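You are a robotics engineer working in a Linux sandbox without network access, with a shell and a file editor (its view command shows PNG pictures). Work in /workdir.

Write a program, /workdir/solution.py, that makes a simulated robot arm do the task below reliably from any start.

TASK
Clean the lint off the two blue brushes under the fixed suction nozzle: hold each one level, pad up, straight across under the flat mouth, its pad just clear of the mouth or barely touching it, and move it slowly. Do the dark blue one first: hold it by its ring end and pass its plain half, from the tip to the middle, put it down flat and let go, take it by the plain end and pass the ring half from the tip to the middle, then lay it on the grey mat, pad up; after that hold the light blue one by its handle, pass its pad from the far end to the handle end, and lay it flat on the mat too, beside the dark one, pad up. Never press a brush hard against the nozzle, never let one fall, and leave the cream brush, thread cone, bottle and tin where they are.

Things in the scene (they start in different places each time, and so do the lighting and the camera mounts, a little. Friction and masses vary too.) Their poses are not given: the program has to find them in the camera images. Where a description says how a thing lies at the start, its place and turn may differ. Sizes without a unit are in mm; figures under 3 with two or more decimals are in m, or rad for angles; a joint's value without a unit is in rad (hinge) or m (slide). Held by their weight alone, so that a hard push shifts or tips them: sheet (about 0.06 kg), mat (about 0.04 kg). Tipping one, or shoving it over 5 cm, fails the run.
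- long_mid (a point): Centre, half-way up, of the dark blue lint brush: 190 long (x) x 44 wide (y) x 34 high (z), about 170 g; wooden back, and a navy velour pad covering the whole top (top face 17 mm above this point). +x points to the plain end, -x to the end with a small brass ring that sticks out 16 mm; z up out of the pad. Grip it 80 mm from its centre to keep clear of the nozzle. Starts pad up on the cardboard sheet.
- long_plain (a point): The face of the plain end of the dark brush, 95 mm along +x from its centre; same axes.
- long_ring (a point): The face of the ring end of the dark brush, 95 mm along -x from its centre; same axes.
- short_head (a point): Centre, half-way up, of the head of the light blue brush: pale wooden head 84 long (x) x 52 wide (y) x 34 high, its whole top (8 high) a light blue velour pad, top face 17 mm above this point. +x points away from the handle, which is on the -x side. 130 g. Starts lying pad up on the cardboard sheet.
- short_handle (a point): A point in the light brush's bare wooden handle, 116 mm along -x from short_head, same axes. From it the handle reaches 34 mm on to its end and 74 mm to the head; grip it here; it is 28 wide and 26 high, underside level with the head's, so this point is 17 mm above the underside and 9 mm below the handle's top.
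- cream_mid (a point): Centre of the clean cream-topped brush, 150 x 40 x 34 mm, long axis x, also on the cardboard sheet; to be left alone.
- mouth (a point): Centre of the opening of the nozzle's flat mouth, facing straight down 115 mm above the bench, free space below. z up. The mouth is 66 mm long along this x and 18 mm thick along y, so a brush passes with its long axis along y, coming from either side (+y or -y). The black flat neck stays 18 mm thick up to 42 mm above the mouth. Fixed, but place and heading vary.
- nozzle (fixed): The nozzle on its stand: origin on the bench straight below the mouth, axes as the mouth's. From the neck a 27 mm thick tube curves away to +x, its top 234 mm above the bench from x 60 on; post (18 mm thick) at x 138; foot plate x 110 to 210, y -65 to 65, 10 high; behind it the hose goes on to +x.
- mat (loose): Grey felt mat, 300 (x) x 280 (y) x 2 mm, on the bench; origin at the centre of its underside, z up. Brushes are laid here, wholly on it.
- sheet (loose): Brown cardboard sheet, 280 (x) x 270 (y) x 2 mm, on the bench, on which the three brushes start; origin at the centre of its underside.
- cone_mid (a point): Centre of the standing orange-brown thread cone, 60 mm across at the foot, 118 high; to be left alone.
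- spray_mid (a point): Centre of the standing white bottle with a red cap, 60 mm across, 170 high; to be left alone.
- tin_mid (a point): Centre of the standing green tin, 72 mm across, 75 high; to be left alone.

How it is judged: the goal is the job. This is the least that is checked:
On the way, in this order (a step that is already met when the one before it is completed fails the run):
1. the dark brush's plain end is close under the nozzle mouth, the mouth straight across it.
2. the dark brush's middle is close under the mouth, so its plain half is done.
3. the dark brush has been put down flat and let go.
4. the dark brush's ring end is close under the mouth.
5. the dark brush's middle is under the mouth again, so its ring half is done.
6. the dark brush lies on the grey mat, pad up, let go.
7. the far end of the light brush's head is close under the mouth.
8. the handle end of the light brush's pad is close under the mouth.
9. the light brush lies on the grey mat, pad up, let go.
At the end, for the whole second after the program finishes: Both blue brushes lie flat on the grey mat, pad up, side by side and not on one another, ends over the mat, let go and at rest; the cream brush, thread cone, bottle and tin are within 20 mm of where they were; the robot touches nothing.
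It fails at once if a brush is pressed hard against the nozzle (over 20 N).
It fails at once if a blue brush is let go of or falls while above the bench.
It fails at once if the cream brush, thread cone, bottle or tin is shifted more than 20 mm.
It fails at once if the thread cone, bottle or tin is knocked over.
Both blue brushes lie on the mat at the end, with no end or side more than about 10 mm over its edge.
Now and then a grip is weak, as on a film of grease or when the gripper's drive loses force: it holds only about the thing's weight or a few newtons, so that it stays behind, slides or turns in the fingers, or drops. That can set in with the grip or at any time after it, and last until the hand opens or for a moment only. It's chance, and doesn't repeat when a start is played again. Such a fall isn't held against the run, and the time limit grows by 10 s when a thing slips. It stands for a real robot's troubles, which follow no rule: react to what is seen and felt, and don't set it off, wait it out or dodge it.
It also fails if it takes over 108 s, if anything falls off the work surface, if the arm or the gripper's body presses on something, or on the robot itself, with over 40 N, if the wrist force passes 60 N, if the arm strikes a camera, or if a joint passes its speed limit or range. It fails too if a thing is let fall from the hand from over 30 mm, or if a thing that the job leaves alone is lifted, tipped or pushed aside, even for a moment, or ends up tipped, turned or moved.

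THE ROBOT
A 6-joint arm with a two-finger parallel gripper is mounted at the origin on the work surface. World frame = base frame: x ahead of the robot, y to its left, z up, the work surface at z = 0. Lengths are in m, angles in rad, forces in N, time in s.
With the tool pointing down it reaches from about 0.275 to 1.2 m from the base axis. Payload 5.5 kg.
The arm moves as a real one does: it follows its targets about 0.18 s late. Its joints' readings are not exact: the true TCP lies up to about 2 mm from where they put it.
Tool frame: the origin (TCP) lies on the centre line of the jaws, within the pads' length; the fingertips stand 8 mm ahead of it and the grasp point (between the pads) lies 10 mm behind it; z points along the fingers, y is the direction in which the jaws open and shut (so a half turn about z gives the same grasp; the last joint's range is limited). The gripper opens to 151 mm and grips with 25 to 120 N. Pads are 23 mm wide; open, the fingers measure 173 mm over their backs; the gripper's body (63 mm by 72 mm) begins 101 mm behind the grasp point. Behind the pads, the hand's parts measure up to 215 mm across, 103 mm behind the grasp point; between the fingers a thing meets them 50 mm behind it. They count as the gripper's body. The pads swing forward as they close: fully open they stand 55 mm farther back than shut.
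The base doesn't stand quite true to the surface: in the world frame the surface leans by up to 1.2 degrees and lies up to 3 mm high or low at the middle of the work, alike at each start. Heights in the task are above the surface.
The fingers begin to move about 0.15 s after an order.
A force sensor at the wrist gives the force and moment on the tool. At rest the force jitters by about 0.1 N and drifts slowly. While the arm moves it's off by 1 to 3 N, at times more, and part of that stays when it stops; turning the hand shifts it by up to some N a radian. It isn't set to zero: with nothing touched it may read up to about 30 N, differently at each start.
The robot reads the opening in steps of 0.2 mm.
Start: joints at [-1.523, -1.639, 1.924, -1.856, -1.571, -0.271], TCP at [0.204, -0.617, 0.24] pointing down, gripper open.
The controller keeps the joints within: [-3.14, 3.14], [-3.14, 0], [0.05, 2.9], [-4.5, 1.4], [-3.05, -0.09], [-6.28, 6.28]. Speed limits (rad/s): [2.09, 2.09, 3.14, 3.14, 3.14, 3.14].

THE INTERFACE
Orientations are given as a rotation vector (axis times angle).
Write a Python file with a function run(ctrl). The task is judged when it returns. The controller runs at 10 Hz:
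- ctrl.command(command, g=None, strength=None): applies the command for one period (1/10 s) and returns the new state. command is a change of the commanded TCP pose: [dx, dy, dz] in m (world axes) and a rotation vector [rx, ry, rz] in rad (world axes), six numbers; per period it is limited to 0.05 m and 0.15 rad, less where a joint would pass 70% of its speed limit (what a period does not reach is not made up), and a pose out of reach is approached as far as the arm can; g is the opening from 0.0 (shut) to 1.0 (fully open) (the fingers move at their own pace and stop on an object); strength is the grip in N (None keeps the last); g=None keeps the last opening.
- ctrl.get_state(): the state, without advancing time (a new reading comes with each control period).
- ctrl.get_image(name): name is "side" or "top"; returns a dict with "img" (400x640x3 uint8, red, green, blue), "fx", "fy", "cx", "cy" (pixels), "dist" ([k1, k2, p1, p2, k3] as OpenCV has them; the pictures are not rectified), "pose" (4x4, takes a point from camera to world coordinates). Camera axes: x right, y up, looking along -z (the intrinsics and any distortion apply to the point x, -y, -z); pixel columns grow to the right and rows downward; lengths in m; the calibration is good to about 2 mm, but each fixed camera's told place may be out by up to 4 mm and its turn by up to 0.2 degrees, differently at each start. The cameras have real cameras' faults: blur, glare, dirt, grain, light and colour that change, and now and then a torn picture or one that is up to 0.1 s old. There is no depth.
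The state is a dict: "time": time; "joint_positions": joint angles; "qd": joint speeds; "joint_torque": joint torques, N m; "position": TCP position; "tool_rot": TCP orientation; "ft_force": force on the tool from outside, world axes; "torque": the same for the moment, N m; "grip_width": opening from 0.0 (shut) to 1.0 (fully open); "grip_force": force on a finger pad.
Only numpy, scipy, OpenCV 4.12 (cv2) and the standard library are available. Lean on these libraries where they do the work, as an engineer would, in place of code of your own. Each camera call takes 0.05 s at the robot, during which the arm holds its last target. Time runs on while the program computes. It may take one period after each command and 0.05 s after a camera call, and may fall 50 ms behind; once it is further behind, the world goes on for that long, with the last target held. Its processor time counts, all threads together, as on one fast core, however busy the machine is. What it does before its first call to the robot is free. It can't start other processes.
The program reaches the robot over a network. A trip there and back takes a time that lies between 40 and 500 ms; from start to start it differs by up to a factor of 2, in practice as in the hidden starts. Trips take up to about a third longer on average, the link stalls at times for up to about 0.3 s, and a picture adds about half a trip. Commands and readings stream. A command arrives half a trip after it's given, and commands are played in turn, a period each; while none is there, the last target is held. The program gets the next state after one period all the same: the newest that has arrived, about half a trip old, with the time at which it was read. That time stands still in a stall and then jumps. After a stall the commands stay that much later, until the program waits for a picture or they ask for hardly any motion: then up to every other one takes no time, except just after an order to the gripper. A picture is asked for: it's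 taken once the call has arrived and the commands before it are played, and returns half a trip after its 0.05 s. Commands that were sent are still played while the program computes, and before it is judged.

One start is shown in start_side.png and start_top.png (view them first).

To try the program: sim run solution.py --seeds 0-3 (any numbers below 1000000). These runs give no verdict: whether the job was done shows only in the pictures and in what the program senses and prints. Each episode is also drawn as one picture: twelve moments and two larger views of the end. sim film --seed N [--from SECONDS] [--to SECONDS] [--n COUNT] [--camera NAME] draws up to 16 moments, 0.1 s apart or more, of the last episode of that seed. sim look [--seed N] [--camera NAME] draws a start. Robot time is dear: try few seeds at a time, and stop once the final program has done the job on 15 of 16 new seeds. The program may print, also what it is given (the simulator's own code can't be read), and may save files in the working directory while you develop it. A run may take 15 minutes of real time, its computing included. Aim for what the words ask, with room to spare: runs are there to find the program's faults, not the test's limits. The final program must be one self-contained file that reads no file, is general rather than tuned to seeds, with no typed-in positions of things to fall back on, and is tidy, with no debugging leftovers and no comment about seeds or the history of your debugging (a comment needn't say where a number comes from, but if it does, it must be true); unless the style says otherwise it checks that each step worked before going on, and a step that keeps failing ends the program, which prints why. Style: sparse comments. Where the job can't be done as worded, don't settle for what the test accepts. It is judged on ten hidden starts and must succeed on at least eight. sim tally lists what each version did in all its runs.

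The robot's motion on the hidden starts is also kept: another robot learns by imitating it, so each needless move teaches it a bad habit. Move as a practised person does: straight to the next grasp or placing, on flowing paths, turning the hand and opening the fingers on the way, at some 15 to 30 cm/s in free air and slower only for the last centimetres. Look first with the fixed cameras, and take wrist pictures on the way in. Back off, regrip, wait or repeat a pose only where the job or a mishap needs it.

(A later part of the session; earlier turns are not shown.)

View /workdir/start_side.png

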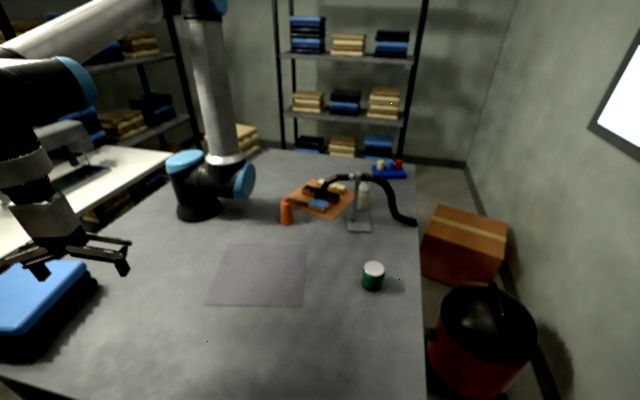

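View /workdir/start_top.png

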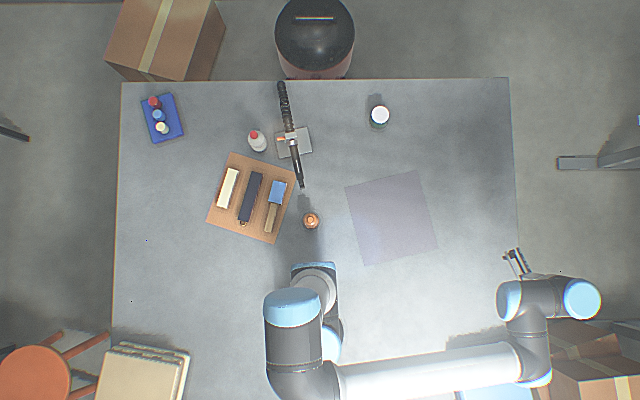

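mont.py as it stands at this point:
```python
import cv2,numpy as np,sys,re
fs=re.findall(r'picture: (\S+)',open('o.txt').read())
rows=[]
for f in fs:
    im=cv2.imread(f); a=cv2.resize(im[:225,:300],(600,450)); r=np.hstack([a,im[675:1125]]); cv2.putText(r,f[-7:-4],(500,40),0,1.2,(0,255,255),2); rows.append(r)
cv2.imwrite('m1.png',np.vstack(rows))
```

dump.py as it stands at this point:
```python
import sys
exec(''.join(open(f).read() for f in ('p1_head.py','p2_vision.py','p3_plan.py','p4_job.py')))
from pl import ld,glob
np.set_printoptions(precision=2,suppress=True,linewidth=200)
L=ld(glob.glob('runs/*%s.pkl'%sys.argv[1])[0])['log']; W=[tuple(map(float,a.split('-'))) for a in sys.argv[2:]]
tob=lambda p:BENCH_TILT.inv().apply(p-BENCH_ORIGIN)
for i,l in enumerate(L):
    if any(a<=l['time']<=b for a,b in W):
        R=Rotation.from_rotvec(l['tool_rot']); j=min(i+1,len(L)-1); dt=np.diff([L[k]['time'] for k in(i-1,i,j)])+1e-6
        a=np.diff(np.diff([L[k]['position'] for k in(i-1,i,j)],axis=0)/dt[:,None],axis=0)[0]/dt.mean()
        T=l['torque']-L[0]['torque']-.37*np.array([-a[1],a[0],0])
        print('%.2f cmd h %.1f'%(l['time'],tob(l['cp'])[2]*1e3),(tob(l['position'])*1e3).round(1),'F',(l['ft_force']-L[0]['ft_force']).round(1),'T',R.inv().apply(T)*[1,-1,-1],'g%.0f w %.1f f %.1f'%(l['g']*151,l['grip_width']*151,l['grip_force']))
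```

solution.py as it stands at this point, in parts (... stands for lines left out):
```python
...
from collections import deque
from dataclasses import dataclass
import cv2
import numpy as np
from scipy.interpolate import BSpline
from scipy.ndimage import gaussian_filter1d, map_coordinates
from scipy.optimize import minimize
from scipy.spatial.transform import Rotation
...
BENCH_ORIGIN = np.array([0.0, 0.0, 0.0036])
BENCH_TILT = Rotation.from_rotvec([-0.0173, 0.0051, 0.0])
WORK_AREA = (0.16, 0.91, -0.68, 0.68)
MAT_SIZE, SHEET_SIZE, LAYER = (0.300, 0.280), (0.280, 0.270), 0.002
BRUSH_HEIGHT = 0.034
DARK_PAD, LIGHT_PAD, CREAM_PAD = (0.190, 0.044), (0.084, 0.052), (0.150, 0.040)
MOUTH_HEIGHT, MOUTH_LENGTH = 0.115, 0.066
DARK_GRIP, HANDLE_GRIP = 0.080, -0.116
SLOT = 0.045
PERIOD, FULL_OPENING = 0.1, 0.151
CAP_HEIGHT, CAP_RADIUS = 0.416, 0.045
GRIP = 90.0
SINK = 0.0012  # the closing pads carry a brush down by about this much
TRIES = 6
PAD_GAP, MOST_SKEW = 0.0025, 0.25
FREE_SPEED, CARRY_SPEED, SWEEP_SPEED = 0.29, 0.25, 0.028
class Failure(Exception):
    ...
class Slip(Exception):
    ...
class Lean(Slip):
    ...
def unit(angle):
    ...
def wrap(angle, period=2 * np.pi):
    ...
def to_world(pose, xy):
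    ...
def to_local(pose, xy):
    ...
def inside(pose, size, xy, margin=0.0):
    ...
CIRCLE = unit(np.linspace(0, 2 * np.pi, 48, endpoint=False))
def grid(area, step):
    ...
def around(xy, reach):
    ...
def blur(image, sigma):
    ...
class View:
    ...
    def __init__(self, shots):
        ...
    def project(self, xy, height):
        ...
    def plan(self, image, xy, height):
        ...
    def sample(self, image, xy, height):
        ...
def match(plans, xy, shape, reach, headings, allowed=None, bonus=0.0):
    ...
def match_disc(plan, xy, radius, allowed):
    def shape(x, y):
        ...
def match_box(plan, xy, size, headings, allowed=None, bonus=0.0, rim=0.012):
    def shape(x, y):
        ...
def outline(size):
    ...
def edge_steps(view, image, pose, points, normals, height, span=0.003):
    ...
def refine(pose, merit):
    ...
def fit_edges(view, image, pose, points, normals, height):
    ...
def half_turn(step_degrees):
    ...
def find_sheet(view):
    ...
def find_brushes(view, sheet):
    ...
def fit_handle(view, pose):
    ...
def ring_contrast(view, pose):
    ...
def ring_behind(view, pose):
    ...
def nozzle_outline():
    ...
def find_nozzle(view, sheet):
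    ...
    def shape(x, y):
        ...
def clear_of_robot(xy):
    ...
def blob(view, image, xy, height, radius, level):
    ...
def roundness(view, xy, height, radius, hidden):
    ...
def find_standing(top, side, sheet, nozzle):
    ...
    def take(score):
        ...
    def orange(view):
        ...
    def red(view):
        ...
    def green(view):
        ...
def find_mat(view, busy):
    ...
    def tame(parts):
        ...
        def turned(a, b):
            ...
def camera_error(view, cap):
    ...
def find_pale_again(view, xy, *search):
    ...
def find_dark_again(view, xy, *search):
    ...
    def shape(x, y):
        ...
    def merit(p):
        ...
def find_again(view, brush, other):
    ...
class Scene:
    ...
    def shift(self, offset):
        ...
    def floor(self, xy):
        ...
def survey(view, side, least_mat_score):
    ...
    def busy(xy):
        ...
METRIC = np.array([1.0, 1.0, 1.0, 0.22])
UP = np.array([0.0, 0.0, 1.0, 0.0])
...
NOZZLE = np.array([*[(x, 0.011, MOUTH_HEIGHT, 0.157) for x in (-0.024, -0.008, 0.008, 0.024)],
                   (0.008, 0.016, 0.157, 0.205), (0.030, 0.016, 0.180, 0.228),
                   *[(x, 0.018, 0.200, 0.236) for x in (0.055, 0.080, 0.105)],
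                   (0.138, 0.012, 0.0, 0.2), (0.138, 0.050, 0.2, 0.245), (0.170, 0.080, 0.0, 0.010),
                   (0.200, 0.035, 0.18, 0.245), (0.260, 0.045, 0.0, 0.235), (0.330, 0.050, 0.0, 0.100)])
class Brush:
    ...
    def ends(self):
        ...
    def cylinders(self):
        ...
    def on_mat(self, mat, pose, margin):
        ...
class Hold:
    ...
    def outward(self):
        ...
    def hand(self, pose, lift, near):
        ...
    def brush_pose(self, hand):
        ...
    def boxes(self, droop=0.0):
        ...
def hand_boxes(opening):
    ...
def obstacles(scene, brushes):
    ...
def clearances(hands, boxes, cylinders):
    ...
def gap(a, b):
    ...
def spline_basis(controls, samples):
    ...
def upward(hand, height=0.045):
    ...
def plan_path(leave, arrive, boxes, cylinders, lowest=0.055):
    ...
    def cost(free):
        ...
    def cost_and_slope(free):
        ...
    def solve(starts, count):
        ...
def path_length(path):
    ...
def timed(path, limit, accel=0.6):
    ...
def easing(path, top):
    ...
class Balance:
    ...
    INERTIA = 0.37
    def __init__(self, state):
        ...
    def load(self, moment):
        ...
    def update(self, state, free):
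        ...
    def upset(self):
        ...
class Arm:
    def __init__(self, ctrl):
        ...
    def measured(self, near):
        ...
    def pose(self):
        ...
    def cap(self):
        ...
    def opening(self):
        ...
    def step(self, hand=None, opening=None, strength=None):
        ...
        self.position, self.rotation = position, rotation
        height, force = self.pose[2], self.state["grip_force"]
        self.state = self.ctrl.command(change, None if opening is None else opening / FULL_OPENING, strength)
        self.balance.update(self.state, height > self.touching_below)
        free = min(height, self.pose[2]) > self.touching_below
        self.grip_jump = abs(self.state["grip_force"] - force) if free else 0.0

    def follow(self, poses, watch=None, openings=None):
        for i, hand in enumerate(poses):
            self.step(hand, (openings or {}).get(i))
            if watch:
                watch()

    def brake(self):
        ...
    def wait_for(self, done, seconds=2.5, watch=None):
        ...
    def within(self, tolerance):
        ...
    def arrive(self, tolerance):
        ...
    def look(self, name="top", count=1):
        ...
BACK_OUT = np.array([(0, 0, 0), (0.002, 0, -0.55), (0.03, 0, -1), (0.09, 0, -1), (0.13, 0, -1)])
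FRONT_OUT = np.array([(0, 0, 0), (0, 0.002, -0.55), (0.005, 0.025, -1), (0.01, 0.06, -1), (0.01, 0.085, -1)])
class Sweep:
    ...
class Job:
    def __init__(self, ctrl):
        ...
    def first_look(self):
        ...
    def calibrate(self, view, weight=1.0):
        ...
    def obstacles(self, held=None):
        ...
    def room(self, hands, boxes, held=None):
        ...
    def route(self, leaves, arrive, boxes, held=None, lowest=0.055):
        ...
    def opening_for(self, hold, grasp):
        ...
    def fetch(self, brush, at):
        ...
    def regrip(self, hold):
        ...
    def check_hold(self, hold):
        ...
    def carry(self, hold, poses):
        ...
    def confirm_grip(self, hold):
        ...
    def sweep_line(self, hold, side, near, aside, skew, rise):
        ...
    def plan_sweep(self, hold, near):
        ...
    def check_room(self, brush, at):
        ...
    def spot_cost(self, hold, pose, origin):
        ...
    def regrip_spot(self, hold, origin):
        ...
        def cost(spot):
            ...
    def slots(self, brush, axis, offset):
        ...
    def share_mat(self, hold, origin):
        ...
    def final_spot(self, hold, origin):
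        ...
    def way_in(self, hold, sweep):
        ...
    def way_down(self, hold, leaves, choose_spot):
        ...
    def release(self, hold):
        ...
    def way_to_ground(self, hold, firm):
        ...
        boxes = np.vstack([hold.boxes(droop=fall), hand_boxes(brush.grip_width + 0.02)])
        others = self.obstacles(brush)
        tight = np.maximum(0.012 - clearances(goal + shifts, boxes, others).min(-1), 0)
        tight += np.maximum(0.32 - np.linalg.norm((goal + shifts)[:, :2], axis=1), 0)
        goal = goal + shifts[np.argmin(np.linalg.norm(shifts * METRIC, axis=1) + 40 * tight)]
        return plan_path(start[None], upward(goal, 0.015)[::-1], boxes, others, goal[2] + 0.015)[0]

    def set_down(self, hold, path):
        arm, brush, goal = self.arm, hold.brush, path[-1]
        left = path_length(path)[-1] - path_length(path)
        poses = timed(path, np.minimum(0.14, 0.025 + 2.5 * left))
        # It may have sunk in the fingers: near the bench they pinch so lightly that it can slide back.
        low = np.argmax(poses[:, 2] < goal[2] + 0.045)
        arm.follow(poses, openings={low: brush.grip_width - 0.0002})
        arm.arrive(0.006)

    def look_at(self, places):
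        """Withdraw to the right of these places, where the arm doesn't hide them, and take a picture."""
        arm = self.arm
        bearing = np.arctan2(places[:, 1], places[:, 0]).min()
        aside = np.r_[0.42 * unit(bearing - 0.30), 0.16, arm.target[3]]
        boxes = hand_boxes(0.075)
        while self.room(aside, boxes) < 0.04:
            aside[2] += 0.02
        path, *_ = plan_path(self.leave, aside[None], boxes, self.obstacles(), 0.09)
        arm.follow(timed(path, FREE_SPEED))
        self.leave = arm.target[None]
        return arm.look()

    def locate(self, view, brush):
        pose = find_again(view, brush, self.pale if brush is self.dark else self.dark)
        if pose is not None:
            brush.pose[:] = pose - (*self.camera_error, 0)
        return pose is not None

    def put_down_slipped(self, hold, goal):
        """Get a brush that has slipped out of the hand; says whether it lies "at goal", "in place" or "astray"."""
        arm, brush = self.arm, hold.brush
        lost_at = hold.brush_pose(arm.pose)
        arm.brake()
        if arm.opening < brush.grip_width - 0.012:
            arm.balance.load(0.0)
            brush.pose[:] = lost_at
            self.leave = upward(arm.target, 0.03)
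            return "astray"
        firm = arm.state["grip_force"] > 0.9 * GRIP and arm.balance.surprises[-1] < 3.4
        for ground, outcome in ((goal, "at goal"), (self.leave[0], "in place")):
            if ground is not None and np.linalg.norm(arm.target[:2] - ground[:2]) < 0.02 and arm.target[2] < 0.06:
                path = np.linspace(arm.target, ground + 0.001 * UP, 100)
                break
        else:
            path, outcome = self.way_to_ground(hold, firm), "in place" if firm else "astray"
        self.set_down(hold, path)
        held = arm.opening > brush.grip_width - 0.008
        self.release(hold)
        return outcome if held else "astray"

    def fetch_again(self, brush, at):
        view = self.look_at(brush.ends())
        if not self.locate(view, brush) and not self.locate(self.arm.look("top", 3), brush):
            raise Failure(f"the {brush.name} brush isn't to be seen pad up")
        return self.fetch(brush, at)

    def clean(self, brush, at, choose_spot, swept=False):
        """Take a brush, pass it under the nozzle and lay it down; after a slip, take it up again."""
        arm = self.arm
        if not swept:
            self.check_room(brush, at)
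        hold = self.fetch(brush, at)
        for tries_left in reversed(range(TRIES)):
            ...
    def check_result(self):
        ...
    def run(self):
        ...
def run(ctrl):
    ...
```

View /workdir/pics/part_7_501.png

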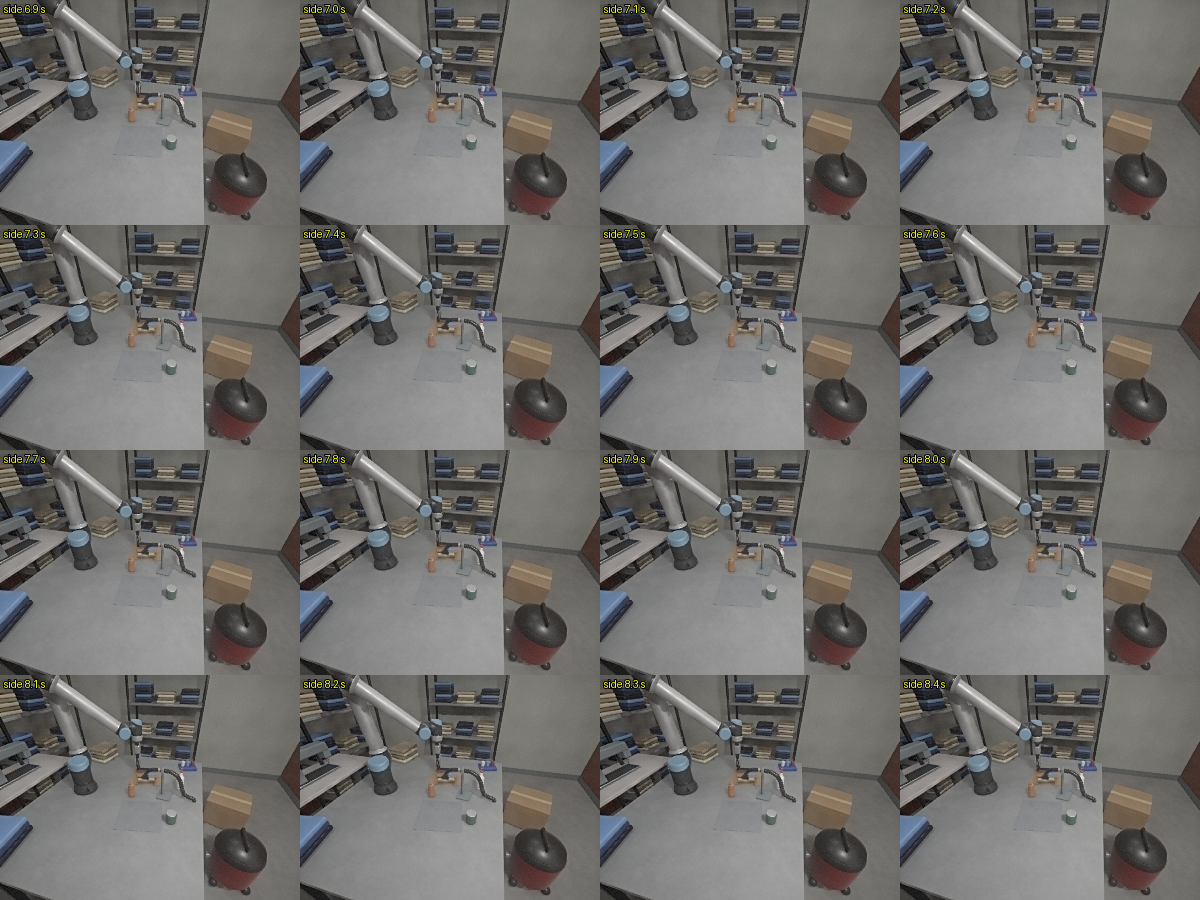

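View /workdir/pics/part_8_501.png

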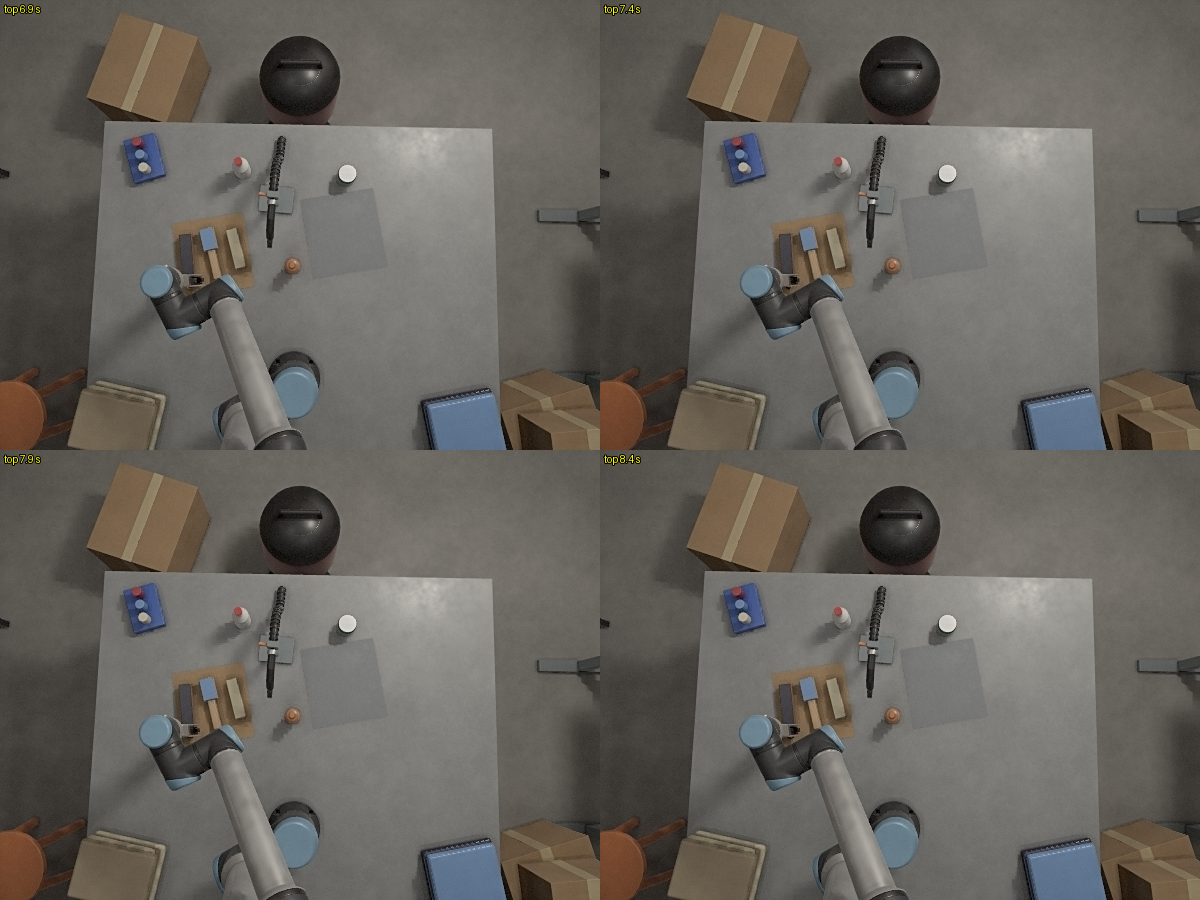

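```bash
cd /workdir; cp solution.py sol_v3.py; python3 - <<'E'
s=open('solution.py').read()
def rep(a,b,n=1):
    global s
    assert s.count(a)==n,(a,s.count(a)); s=s.replace(a,b)
old=s[s.index('    def set_down(self'):s.index('    def look_at(self')]
rep(old,'''    def in_hand(self, brush):
        return self.arm.opening > brush.grip_width - 0.008 and self.arm.state["grip_force"] > 0.3

    def set_down(self, hold, path):
        """Lower a brush that has slipped; gives up if it leaves the fingers, which would then land on it."""
        arm, brush, goal = self.arm, hold.brush, path[-1]
        left = path_length(path)[-1] - path_length(path)
        for hand in timed(path, np.minimum(0.14, 0.025 + 2.5 * left)):
            if not self.in_hand(brush):
                return False
            # It may have sunk in the fingers: near the bench they pinch so lightly that it can slide back.
            arm.step(hand, brush.grip_width - 0.0002 if hand[2] < goal[2] + 0.045 else None)
        arm.arrive(0.006)
        return True

    def straddle(self, hold, grasp):
        """Open the empty fingers and lower them round a brush that has stayed behind."""
        arm = self.arm
        opening = self.opening_for(hold, grasp)
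        arm.step(opening=opening)
        if not arm.wait_for(lambda: arm.opening > opening - 0.008):
            raise Failure("the fingers don't open")
        path = np.linspace(arm.target, grasp, 100)
        arm.follow(timed(path, easing(path, FREE_SPEED)))
        arm.arrive(0.008)

''')
old=s[s.index('    def put_down_slipped'):s.index('    def fetch_again')]
rep(old,'''    def put_down_slipped(self, hold, goal):
        """Get a brush that has slipped out of the hand; says whether it lies "at goal", "in place" or "astray"."""
        arm, brush, pick = self.arm, hold.brush, self.leave[0]
        slipped_at = arm.pose
        arm.brake()
        firm = arm.state["grip_force"] > 0.9 * GRIP and arm.balance.surprises[-1] < 3.4
        if arm.target[2] > 0.03:
            # The readings lag: the fingertips may yet slide off its top.
            arm.wait_for(lambda: arm.within(0.002), 1.2)
        if self.in_hand(brush):
            for ground, outcome in ((goal, "at goal"), (pick, "in place")):
                if ground is not None and np.linalg.norm(arm.target[:2] - ground[:2]) < 0.02 and arm.target[2] < 0.06:
                    path = np.linspace(arm.target, ground + 0.001 * UP, 100)
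                    break
            else:
                path, outcome = self.way_to_ground(hold, firm), "in place" if firm else "astray"
            if self.set_down(hold, path):
                self.release(hold)
                return outcome
            slipped_at = arm.pose
            arm.step(np.maximum(arm.target, (-np.inf, -np.inf, 0.05, -np.inf)))
        arm.balance.load(0.0)
        if np.linalg.norm((slipped_at - pick)[:3] * (1, 1, 0.2)) < 0.005 and np.linalg.norm((arm.target - pick)[:2]) < 0.02:
            self.straddle(hold, pick)
            return "in place"
        brush.pose[:] = hold.brush_pose(slipped_at)
        self.leave = upward(arm.target, 0.03)
        return "astray"

''')
rep('''            arm.step(np.maximum(arm.target, (-np.inf, -np.inf, 0.05, -np.inf)))
''','''            arm.step(arm.target + max(0.05 - arm.target[2], 0) * UP)
''')
rep('''        if np.linalg.norm((slipped_at - pick)[:3] * (1, 1, 0.2)) < 0.005 and np.linalg.norm((arm.target - pick)[:2]) < 0.02:
''','''        stayed_behind = slipped_at[2] < pick[2] + 0.025 and np.linalg.norm(slipped_at[:2] - pick[:2]) < 0.004
        if stayed_behind and np.linalg.norm(arm.target[:2] - pick[:2]) < 0.02:
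''')
open('solution.py','w').write(s)
E
awk 'length>120{print FNR}' solution.py; grep -n "def brake" -A3 solution.py; grep -n "def follow" -A6 solution.py
```

```text
799:    def brake(self):
800-        self.follow(self.target + np.outer([0.5, 0.7], self.motion))
801-
802-    def wait_for(self, done, seconds=2.5, watch=None):
793:    def follow(self, poses, watch=None, openings=None):
794-        for i, hand in enumerate(poses):
795-            self.step(hand, (openings or {}).get(i))
796-            if watch:
797-                watch()
798-
799-    def brake(self):
```

```bash
cd /workdir; python3 - <<'E'
s=open('solution.py').read()
def rep(a,b,n=1):
    global s
    assert s.count(a)==n,(a,s.count(a)); s=s.replace(a,b)
rep('''            arm.step(arm.target + max(0.05 - arm.target[2], 0) * UP)
''','''            arm.follow(arm.target + np.outer([0.4, 0.8, 1.0], max(0.05 - arm.target[2], 0) * UP))
''')
rep('''        if stayed_behind and np.linalg.norm(arm.target[:2] - pick[:2]) < 0.02:
''','''        if stayed_behind and arm.target[2] > pick[2] + 0.015 and np.linalg.norm(arm.target[:2] - pick[:2]) < 0.02:
''')
open('solution.py','w').write(s)
E
cat solution.py harness.py > dev2.py; cat >> dev2.py <<'E'

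# emulated brush left behind: the fingers are slackened for the first centimetres of a lift
_cmd=_C.command
def cmd(s,c,g=None,strength=None):
    d=s.__dict__; d.setdefault('n',0); d.setdefault('k',None); d.setdefault('todo',{1:3,4:2})
    if g==0: s.n+=1
    if s.k is None and s.n in s.todo and s.log and s.log[-1]['grip_force']>72 and c[2]>1e-4:
        s.k=0; s.D=s.todo.pop(s.n); s.keep=dict(s.log[-1]); g=s.log[-1]['grip_width']+.0055/.151
    elif s.k is not None:
        s.k+=1
        if s.k==7: g=0.0 if g is None else g
    st=_cmd(s,c,g,strength)
    if s.k is not None:
        st=dict(st)
        if s.k<s.D+2: st.update(grip_force=s.keep['grip_force'],grip_width=s.keep['grip_width'])
        elif s.k<8: st.update(grip_force=14.)
        else: s.k=None
    return st
_C.command=cmd
_p=Job.put_down_slipped
def _pp(s,h,g):
    o=_p(s,h,g); print('  ->',o,s.arm.state['time']); return o
Job.put_down_slipped=_pp
E
sim run dev2.py --seeds 501 | tee o.txt | grep -v drawn; python3 mont.py
```

```text
seed 501: ran (65.68 s, 2.0 s of it while the program computed)
  peaks (forces smoothed over 0.04 s; joint_speed as a share of its limit): {'wrist_N': 25.65, 'joint_speed': 0.42}
  printed:
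    log /workdir/runs/r_1799221375_10233.pkl
    The dark brush slipped at 8.3 s: the grip has given way
      -> astray 8.8667
    The dark brush slipped at 14.1 s: the grip has given way
      -> in place 15.375
    The dark brush slipped at 16.2 s: the grip has given way
      -> in place 17.275
    The dark brush slipped at 18.3 s: the grip has given way
      -> in place 20.725
1 run
```

```bash
cd /workdir; python3 dump.py 10233 7.5-9.2 13.2-21.8 | cut -c1-130
```

```text
7.67 cmd h 10.5 [341.7 393.8  11.4] F [-1.2 -0.7 15.8] T [-0.47  1.16 -0.23] g0 w 40.7 f 91.0
7.77 cmd h 11.1 [341.7 393.8  11.4] F [-1.3 -1.1 16.6] T [-0.54  1.22 -0.23] g46 w 40.7 f 91.0
7.87 cmd h 14.2 [341.7 393.8  11.4] F [-0.8 -0.5 15. ] T [-0.45  1.01 -0.23] g46 w 40.7 f 91.1
7.97 cmd h 21.2 [341.5 393.6  11.4] F [ 1.   0.5 -2.5] T [ 0.11  0.17 -0.1 ] g46 w 43.5 f 21.0
8.06 cmd h 31.8 [340.8 393.2  12.1] F [ 1.2  0.5 -0.7] T [ 0.08 -0.03 -0.13] g46 w 46.2 f 0.0
8.17 cmd h 44.1 [340.7 392.9  16.3] F [ 1.4  0.4 -0.4] T [ 0.08 -0.02 -0.13] g46 w 46.2 f 0.0
8.27 cmd h 55.8 [340.7 391.5  23.5] F [ 1.8  1.  -0.6] T [ 0.19 -0.03 -0.14] g46 w 46.2 f 0.2
8.37 cmd h 61.6 [340.7 387.1  33.5] F [ 1.1  1.4 -0.5] T [ 0.08 -0.02 -0.14] g46 w 46.2 f 0.0
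8.47 cmd h 63.9 [340.7 378.5  44.7] F [1.7 0.5 1. ] T [ 0.05 -0.02 -0.13] g0 w 46.2 f 0.0
8.57 cmd h 63.9 [340.4 369.4  54. ] F [2.3 0.1 1. ] T [ 0.06 -0.01 -0.14] g0 w 46.2 f 0.0
8.67 cmd h 63.9 [340.1 363.2  59.8] F [ 2.2 -0.   1. ] T [ 0.07 -0.03 -0.13] g0 w 43.7 f 0.0
8.77 cmd h 63.9 [339.9 360.1  62.5] F [1.8 0.5 0.5] T [ 0.08 -0.03 -0.12] g0 w 27.8 f 0.0
8.87 cmd h 63.9 [339.8 358.8  63.5] F [2.  0.6 0.1] T [ 0.08 -0.03 -0.13] g0 w 11.9 f 0.0
8.97 cmd h 64.5 [339.7 358.4  63.8] F [1.8 0.7 0.2] T [ 0.07 -0.03 -0.12] g0 w 0.2 f 0.0
9.07 cmd h 68.0 [339.7 358.2  63.9] F [1.9 0.9 0.1] T [ 0.08 -0.03 -0.13] g0 w 0.0 f 0.0
9.17 cmd h 76.2 [339.6 358.2  64.2] F [ 1.6  0.8 -0.2] T [ 0.08 -0.01 -0.13] g0 w 0.0 f 0.0
13.21 cmd h 10.5 [338.8 381.7  20.2] F [ 1.9  0.7 -0.2] T [ 0.08 -0.02 -0.14] g74 w 74.0 f 0.0
13.32 cmd h 10.5 [338.8 381.7  14.6] F [ 2.5  0.2 -0.3] T [ 0.07 -0.02 -0.14] g0 w 74.0 f 0.0
13.78 cmd h 10.5 [339.6 382.3  11.4] F [-1.9 -0.7 16.1] T [-0.29  1.51 -0.21] g0 w 40.7 f 91.2
13.88 cmd h 11.1 [339.6 382.3  11.4] F [-2.6 -0.8 17.6] T [-0.34  1.68 -0.2 ] g0 w 40.7 f 91.4
13.97 cmd h 14.2 [339.6 382.2  11.3] F [3.5 1.1 1.4] T [-0.1  -0.4  -0.21] g0 w 41.5 f 72.9
14.07 cmd h 21.2 [338.9 381.9  10.9] F [ 2.   1.1 -1.3] T [ 0.09 -0.21 -0.13] g0 w 43.5 f 17.5
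14.18 cmd h 24.7 [338.7 381.7  11.8] F [ 1.4  0.8 -1.3] T [ 0.12 -0.09 -0.12] g0 w 43.5 f 16.6
14.28 cmd h 26.1 [338.6 381.4  15.2] F [ 1.9  1.  -1.2] T [ 0.13 -0.03 -0.12] g0 w 43.5 f 15.0
14.38 cmd h 25.6 [338.8 381.3  19.9] F [ 2.   0.8 -1. ] T [ 0.14 -0.01 -0.11] g44 w 43.5 f 13.2
14.47 cmd h 23.3 [338.8 381.1  23.3] F [ 2.1  0.8 -0.6] T [ 0.14 -0.04 -0.12] g44 w 43.5 f 13.1
14.57 cmd h 19.5 [339.  381.1  25.2] F [ 1.7  0.9 -1.3] T [ 0.06  0.08 -0.13] g44 w 39.5 f 82.8
14.67 cmd h 15.9 [338.8 381.   24.8] F [ 1.7  1.  -0.9] T [ 0.1   0.   -0.12] g44 w 43.7 f 4.6
14.78 cmd h 13.2 [338.9 381.2  22.9] F [-0.4 -2.4 10.3] T [-0.99  1.09 -0.13] g44 w 44.0 f 5.5
14.88 cmd h 11.8 [339.4 381.4  20.2] F [ 1.2 -2.8 11.7] T [-1.45  0.43 -0.13] g44 w 44.0 f 6.0
14.97 cmd h 11.5 [339.7 381.6  17.3] F [ 2.7 -3.5 12.7] T [-1.8   0.23 -0.15] g44 w 44.0 f 6.5
15.07 cmd h 11.5 [339.8 381.7  14.8] F [ 2.4 -4.1 13. ] T [-1.99  0.13 -0.16] g74 w 44.0 f 6.9
15.18 cmd h 11.5 [339.8 381.8  13.4] F [ 2.7 -4.1 13.4] T [-2.07  0.14 -0.18] g74 w 44.0 f 7.2
15.28 cmd h 11.5 [339.8 381.9  12.6] F [2.9 2.3 2.4] T [ 0.39 -0.24 -0.14] g74 w 44.5 f 0.0
15.38 cmd h 11.5 [338.9 381.8  11.8] F [2.2 1.  0.5] T [ 0.06 -0.03 -0.13] g74 w 59.6 f 0.0
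15.47 cmd h 10.5 [338.8 381.7  11.6] F [2.1 0.9 0.4] T [ 0.08 -0.04 -0.13] g0 w 73.5 f 0.0
15.57 cmd h 10.5 [338.9 381.8  11.6] F [2.1 1.  0.1] T [ 0.08 -0.01 -0.14] g0 w 74.0 f 0.0
15.68 cmd h 10.5 [338.8 381.8  11.3] F [1.7 1.  0.3] T [ 0.08 -0.04 -0.13] g0 w 73.5 f 0.0
15.78 cmd h 10.5 [338.8 381.8  10.8] F [ 1.8  0.8 -0. ] T [ 0.08 -0.03 -0.13] g0 w 58.4 f 0.0
15.88 cmd h 10.5 [338.8 381.8  10.6] F [-14.4  -8.5  47. ] T [-2.25  6.71 -0.25] g0 w 43.0 f 36.8
15.97 cmd h 10.5 [339.5 382.2  11.3] F [-2.5 -1.3 18.1] T [-0.51  1.94 -0.22] g0 w 40.7 f 91.6
16.07 cmd h 11.1 [339.6 382.2  11.3] F [ 1.   0.6 10.6] T [ 0.03  0.49 -0.21] g0 w 40.7 f 93.4
16.18 cmd h 14.2 [339.  381.9  10.8] F [1.8 0.3 0.3] T [ 0.06 -0.17 -0.14] g0 w 43.5 f 20.6
16.27 cmd h 15.8 [338.9 381.8  10.8] F [ 2.2  0.7 -1.3] T [ 0.13 -0.19 -0.11] g0 w 43.5 f 15.6
16.38 cmd h 16.4 [338.7 381.7  11.9] F [ 1.5  0.5 -1.1] T [ 0.14 -0.03 -0.11] g0 w 43.5 f 15.0
16.47 cmd h 16.1 [338.7 381.7  13.5] F [ 1.4  0.7 -0.9] T [ 0.14 -0.02 -0.11] g44 w 43.5 f 14.3
16.56 cmd h 14.8 [338.8 381.7  15. ] F [ 1.7  1.1 -0.8] T [ 0.14 -0.01 -0.12] g44 w 43.5 f 13.7
16.66 cmd h 12.9 [338.8 381.7  15.8] F [ 1.7  0.8 -0.7] T [ 0.14 -0.02 -0.11] g44 w 43.5 f 13.4
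16.77 cmd h 11.7 [338.9 381.8  15.7] F [1.1 0.3 4.2] T [ 0.06 -0.01 -0.12] g44 w 44.0 f 6.4
16.88 cmd h 11.5 [339.2 381.9  15.1] F [-1.5 -2.1 12.7] T [-0.88  1.34 -0.14] g44 w 44.0 f 6.8
16.98 cmd h 11.5 [339.5 382.   13.9] F [ 0.1 -2.5 13.8] T [-1.11  0.86 -0.13] g74 w 44.0 f 7.1
17.07 cmd h 11.5 [339.6 382.   13. ] F [ 0.9 -2.8 14. ] T [-1.24  0.66 -0.13] g74 w 44.0 f 7.3
17.18 cmd h 11.5 [339.7 382.   12.5] F [3.  1.4 2.3] T [ 0.26 -0.27 -0.13] g74 w 44.5 f 0.0
17.27 cmd h 11.5 [338.9 381.8  11.8] F [1.7 0.7 0.3] T [ 0.07 -0.02 -0.14] g74 w 59.6 f 0.0
17.38 cmd h 10.5 [338.8 381.8  11.6] F [1.8 0.7 0.3] T [ 0.08 -0.02 -0.13] g0 w 73.5 f 0.0
17.52 cmd h 10.5 [338.8 381.8  11.5] F [2.1 0.6 0.6] T [ 0.08 -0.03 -0.13] g0 w 74.0 f 0.0
17.62 cmd h 10.5 [338.8 381.8  11. ] F [2.1 0.6 0. ] T [ 0.07 -0.03 -0.13] g0 w 66.3 f 0.0
17.73 cmd h 10.5 [338.8 381.8  10.7] F [ 2.   0.6 -0.1] T [ 0.09 -0.05 -0.14] g0 w 50.4 f 0.0
17.82 cmd h 10.5 [339.5 382.2  11.4] F [-2.8 -0.8 16.3] T [-0.32  1.97 -0.2 ] g0 w 40.7 f 91.4
17.93 cmd h 11.1 [339.5 382.2  11.3] F [-3.4 -1.3 18.3] T [-0.39  2.09 -0.21] g46 w 40.7 f 91.6
18.02 cmd h 14.2 [339.5 382.2  11.3] F [-3.  -1.1 17.6] T [-0.35  1.99 -0.21] g46 w 40.7 f 91.6
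18.12 cmd h 21.2 [339.4 382.2  11.4] F [ 2.6  1.3 -1.8] T [ 0.16 -0.02 -0.12] g46 w 42.5 f 47.5
18.23 cmd h 32.0 [338.7 381.7  12.1] F [ 1.9  0.8 -0.6] T [ 0.08 -0.05 -0.13] g46 w 46.2 f 0.0
18.32 cmd h 45.0 [338.7 381.5  15.8] F [ 1.6  0.8 -1.1] T [ 0.07 -0.02 -0.13] g46 w 46.2 f 0.0
18.43 cmd h 51.4 [338.7 380.2  22.8] F [ 1.6  1.1 -0.3] T [ 0.19 -0.03 -0.14] g46 w 46.2 f 0.1
18.52 cmd h 54.0 [338.7 376.4  32.9] F [2.  0.7 0.8] T [ 0.09 -0.01 -0.12] g46 w 46.2 f 0.0
18.62 cmd h 54.0 [338.7 371.6  42.6] F [1.7 0.8 0.9] T [ 0.07 -0.03 -0.13] g0 w 46.2 f 0.0
18.73 cmd h 54.0 [338.6 367.9  49.1] F [1.5 1.1 0.8] T [ 0.07 -0.02 -0.14] g0 w 46.2 f 0.0
18.82 cmd h 54.0 [338.5 366.   52.3] F [1.9 0.6 0.4] T [ 0.09 -0.03 -0.13] g0 w 44.7 f 0.0
18.91 cmd h 54.0 [338.4 365.3  53.4] F [2.1 0.6 0.4] T [ 0.07 -0.03 -0.14] g0 w 31.8 f 0.0
19.02 cmd h 54.0 [338.4 365.   53.9] F [1.8 0.7 0.3] T [ 0.07 -0.03 -0.12] g74 w 13.2 f 0.0
19.12 cmd h 54.0 [338.3 364.9  54. ] F [1.7 0.8 0.5] T [ 0.08 -0.02 -0.13] g74 w 0.2 f 0.0
19.21 cmd h 54.0 [338.3 364.9  54.1] F [2.  0.9 0.3] T [ 0.08 -0.02 -0.13] g74 w 0.0 f 0.0
19.32 cmd h 54.0 [338.3 364.8  54. ] F [1.8 0.8 0.3] T [ 0.08 -0.03 -0.14] g74 w 16.9 f 0.0
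19.43 cmd h 54.0 [338.3 364.8  54.1] F [2.  0.7 0.4] T [ 0.07 -0.02 -0.13] g74 w 33.0 f 0.0
19.52 cmd h 54.0 [338.3 364.8  54. ] F [1.9 0.9 0.7] T [ 0.08 -0.02 -0.13] g74 w 48.9 f 0.0
19.62 cmd h 54.0 [338.2 364.8  54. ] F [1.7 0.8 0.4] T [ 0.08 -0.03 -0.13] g74 w 63.8 f 0.0
19.73 cmd h 54.0 [338.3 364.8  54.1] F [2.  0.8 0.4] T [ 0.08 -0.02 -0.13] g74 w 74.0 f 0.0
19.82 cmd h 53.6 [338.3 364.8  54.1] F [1.8 0.8 0.3] T [ 0.08 -0.02 -0.12] g74 w 74.0 f 0.0
19.91 cmd h 51.3 [338.3 364.8  54. ] F [2.  0.8 0.4] T [ 0.08 -0.03 -0.13] g74 w 74.0 f 0.0
20.02 cmd h 46.3 [338.3 364.9  53.9] F [1.8 1.  0.6] T [ 0.08 -0.02 -0.13] g74 w 74.0 f 0.0
20.12 cmd h 38.4 [338.3 365.3  53.1] F [1.9 0.4 0.5] T [ 0.08 -0.02 -0.13] g74 w 74.0 f 0.0
20.23 cmd h 28.8 [338.4 366.4  50.3] F [2.3 0.6 0.7] T [ 0.07 -0.02 -0.14] g74 w 74.0 f 0.0
20.32 cmd h 20.9 [338.6 368.4  45.2] F [2.2 0.3 0.9] T [ 0.07 -0.02 -0.13] g74 w 74.0 f 0.0
20.43 cmd h 15.6 [338.7 371.3  37.8] F [2.1 0.5 0.5] T [ 0.08 -0.02 -0.14] g74 w 74.0 f 0.0
20.52 cmd h 12.3 [338.7 374.4  29.6] F [1.5 1.2 0.1] T [ 0.07 -0.02 -0.12] g74 w 74.0 f 0.0
20.62 cmd h 10.8 [338.7 377.1  22.4] F [1.6 0.6 0.3] T [ 0.07 -0.03 -0.14] g74 w 74.0 f 0.0
20.73 cmd h 10.5 [338.7 379.2  17.1] F [2.1 0.2 0.3] T [ 0.08 -0.02 -0.13] g74 w 74.0 f 0.0
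20.82 cmd h 10.5 [338.7 380.6  13.6] F [1.7 0.9 0.1] T [ 0.07 -0.02 -0.12] g0 w 74.0 f 0.0
20.96 cmd h 10.5 [338.8 381.4  11.4] F [1.8 0.4 0. ] T [ 0.07 -0.02 -0.14] g0 w 74.0 f 0.0
21.07 cmd h 10.5 [338.8 381.7  10.8] F [ 1.8  0.9 -0.1] T [ 0.08 -0.03 -0.14] g0 w 65.1 f 0.0
21.18 cmd h 10.5 [338.8 381.7  10.6] F [ 2.  -0.2  0.7] T [-0.22 -0.04 -0.12] g0 w 48.9 f 0.3
21.27 cmd h 10.5 [339.5 382.2  11.3] F [-1.7 -1.2 15.3] T [-0.47  1.58 -0.2 ] g0 w 40.7 f 91.5
21.38 cmd h 11.1 [339.5 382.2  11.3] F [-2.2 -1.1 17.1] T [-0.5   1.7  -0.19] g0 w 40.7 f 91.7
21.48 cmd h 14.2 [339.6 382.2  11.3] F [-1.6 -0.9 15.8] T [-0.43  1.47 -0.17] g0 w 40.7 f 91.7
21.57 cmd h 21.2 [339.5 382.1  11.4] F [3.5 1.7 1.9] T [ 0.19 -0.56 -0.09] g0 w 40.7 f 92.3
21.68 cmd h 32.0 [338.7 381.7  12.2] F [ 1.6  0.5 -2.6] T [ 0.09  0.1  -0.13] g0 w 40.7 f 92.8
21.77 cmd h 45.0 [338.5 381.3  15.7] F [ 1.7  0.5 -3.2] T [ 0.08  0.17 -0.13] g0 w 40.7 f 92.9
```

```bash
cd /workdir; sed -i 's/for hand in timed(path, np.minimum(0.14, 0.025 + 2.5 \* left)):/for hand in [path[0], *timed(path, np.minimum(0.14, 0.025 + 2.5 * left))]:/' solution.py; grep -c 'path\[0\], \*timed' solution.py; python3 -m pyflakes solution.py; md5sum solution.py; sim run solution.py --seeds 600-603 | tee o.txt | grep -v drawn; python3 mont.py
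```

View /workdir/m1.png

```text
1
0886ecf20d4e09454f1d7164407042ee  solution.py
seed 600: ran (54.35 s, 1.46 s of it while the program computed)
  peaks (forces smoothed over 0.04 s; joint_speed as a share of its limit): {'wrist_N': 23.33, 'joint_speed': 0.4}
  printed:
    The dark brush slipped at 22.8 s: the grip has given way
seed 601: ran (54.44 s, 1.48 s of it while the program computed)
  peaks (forces smoothed over 0.04 s; joint_speed as a share of its limit): {'wrist_N': 29.66, 'joint_speed': 0.42}
  printed:
    The dark brush slipped at 16.3 s: its weight has shifted
seed 602: ran (58.22 s, 1.37 s of it while the program computed)
  peaks (forces smoothed over 0.04 s; joint_speed as a share of its limit): {'wrist_N': 30.12, 'joint_speed': 0.34}
  printed:
    The dark brush slipped at 21.5 s: it has jerked in the fingers
    The dark brush slipped at 32.1 s: its weight has shifted
seed 603: ran (50.5 s, 1.7 s of it while the program computed)
  peaks (forces smoothed over 0.04 s; joint_speed as a share of its limit): {'wrist_N': 25.84, 'joint_speed': 0.36}
4 run
```

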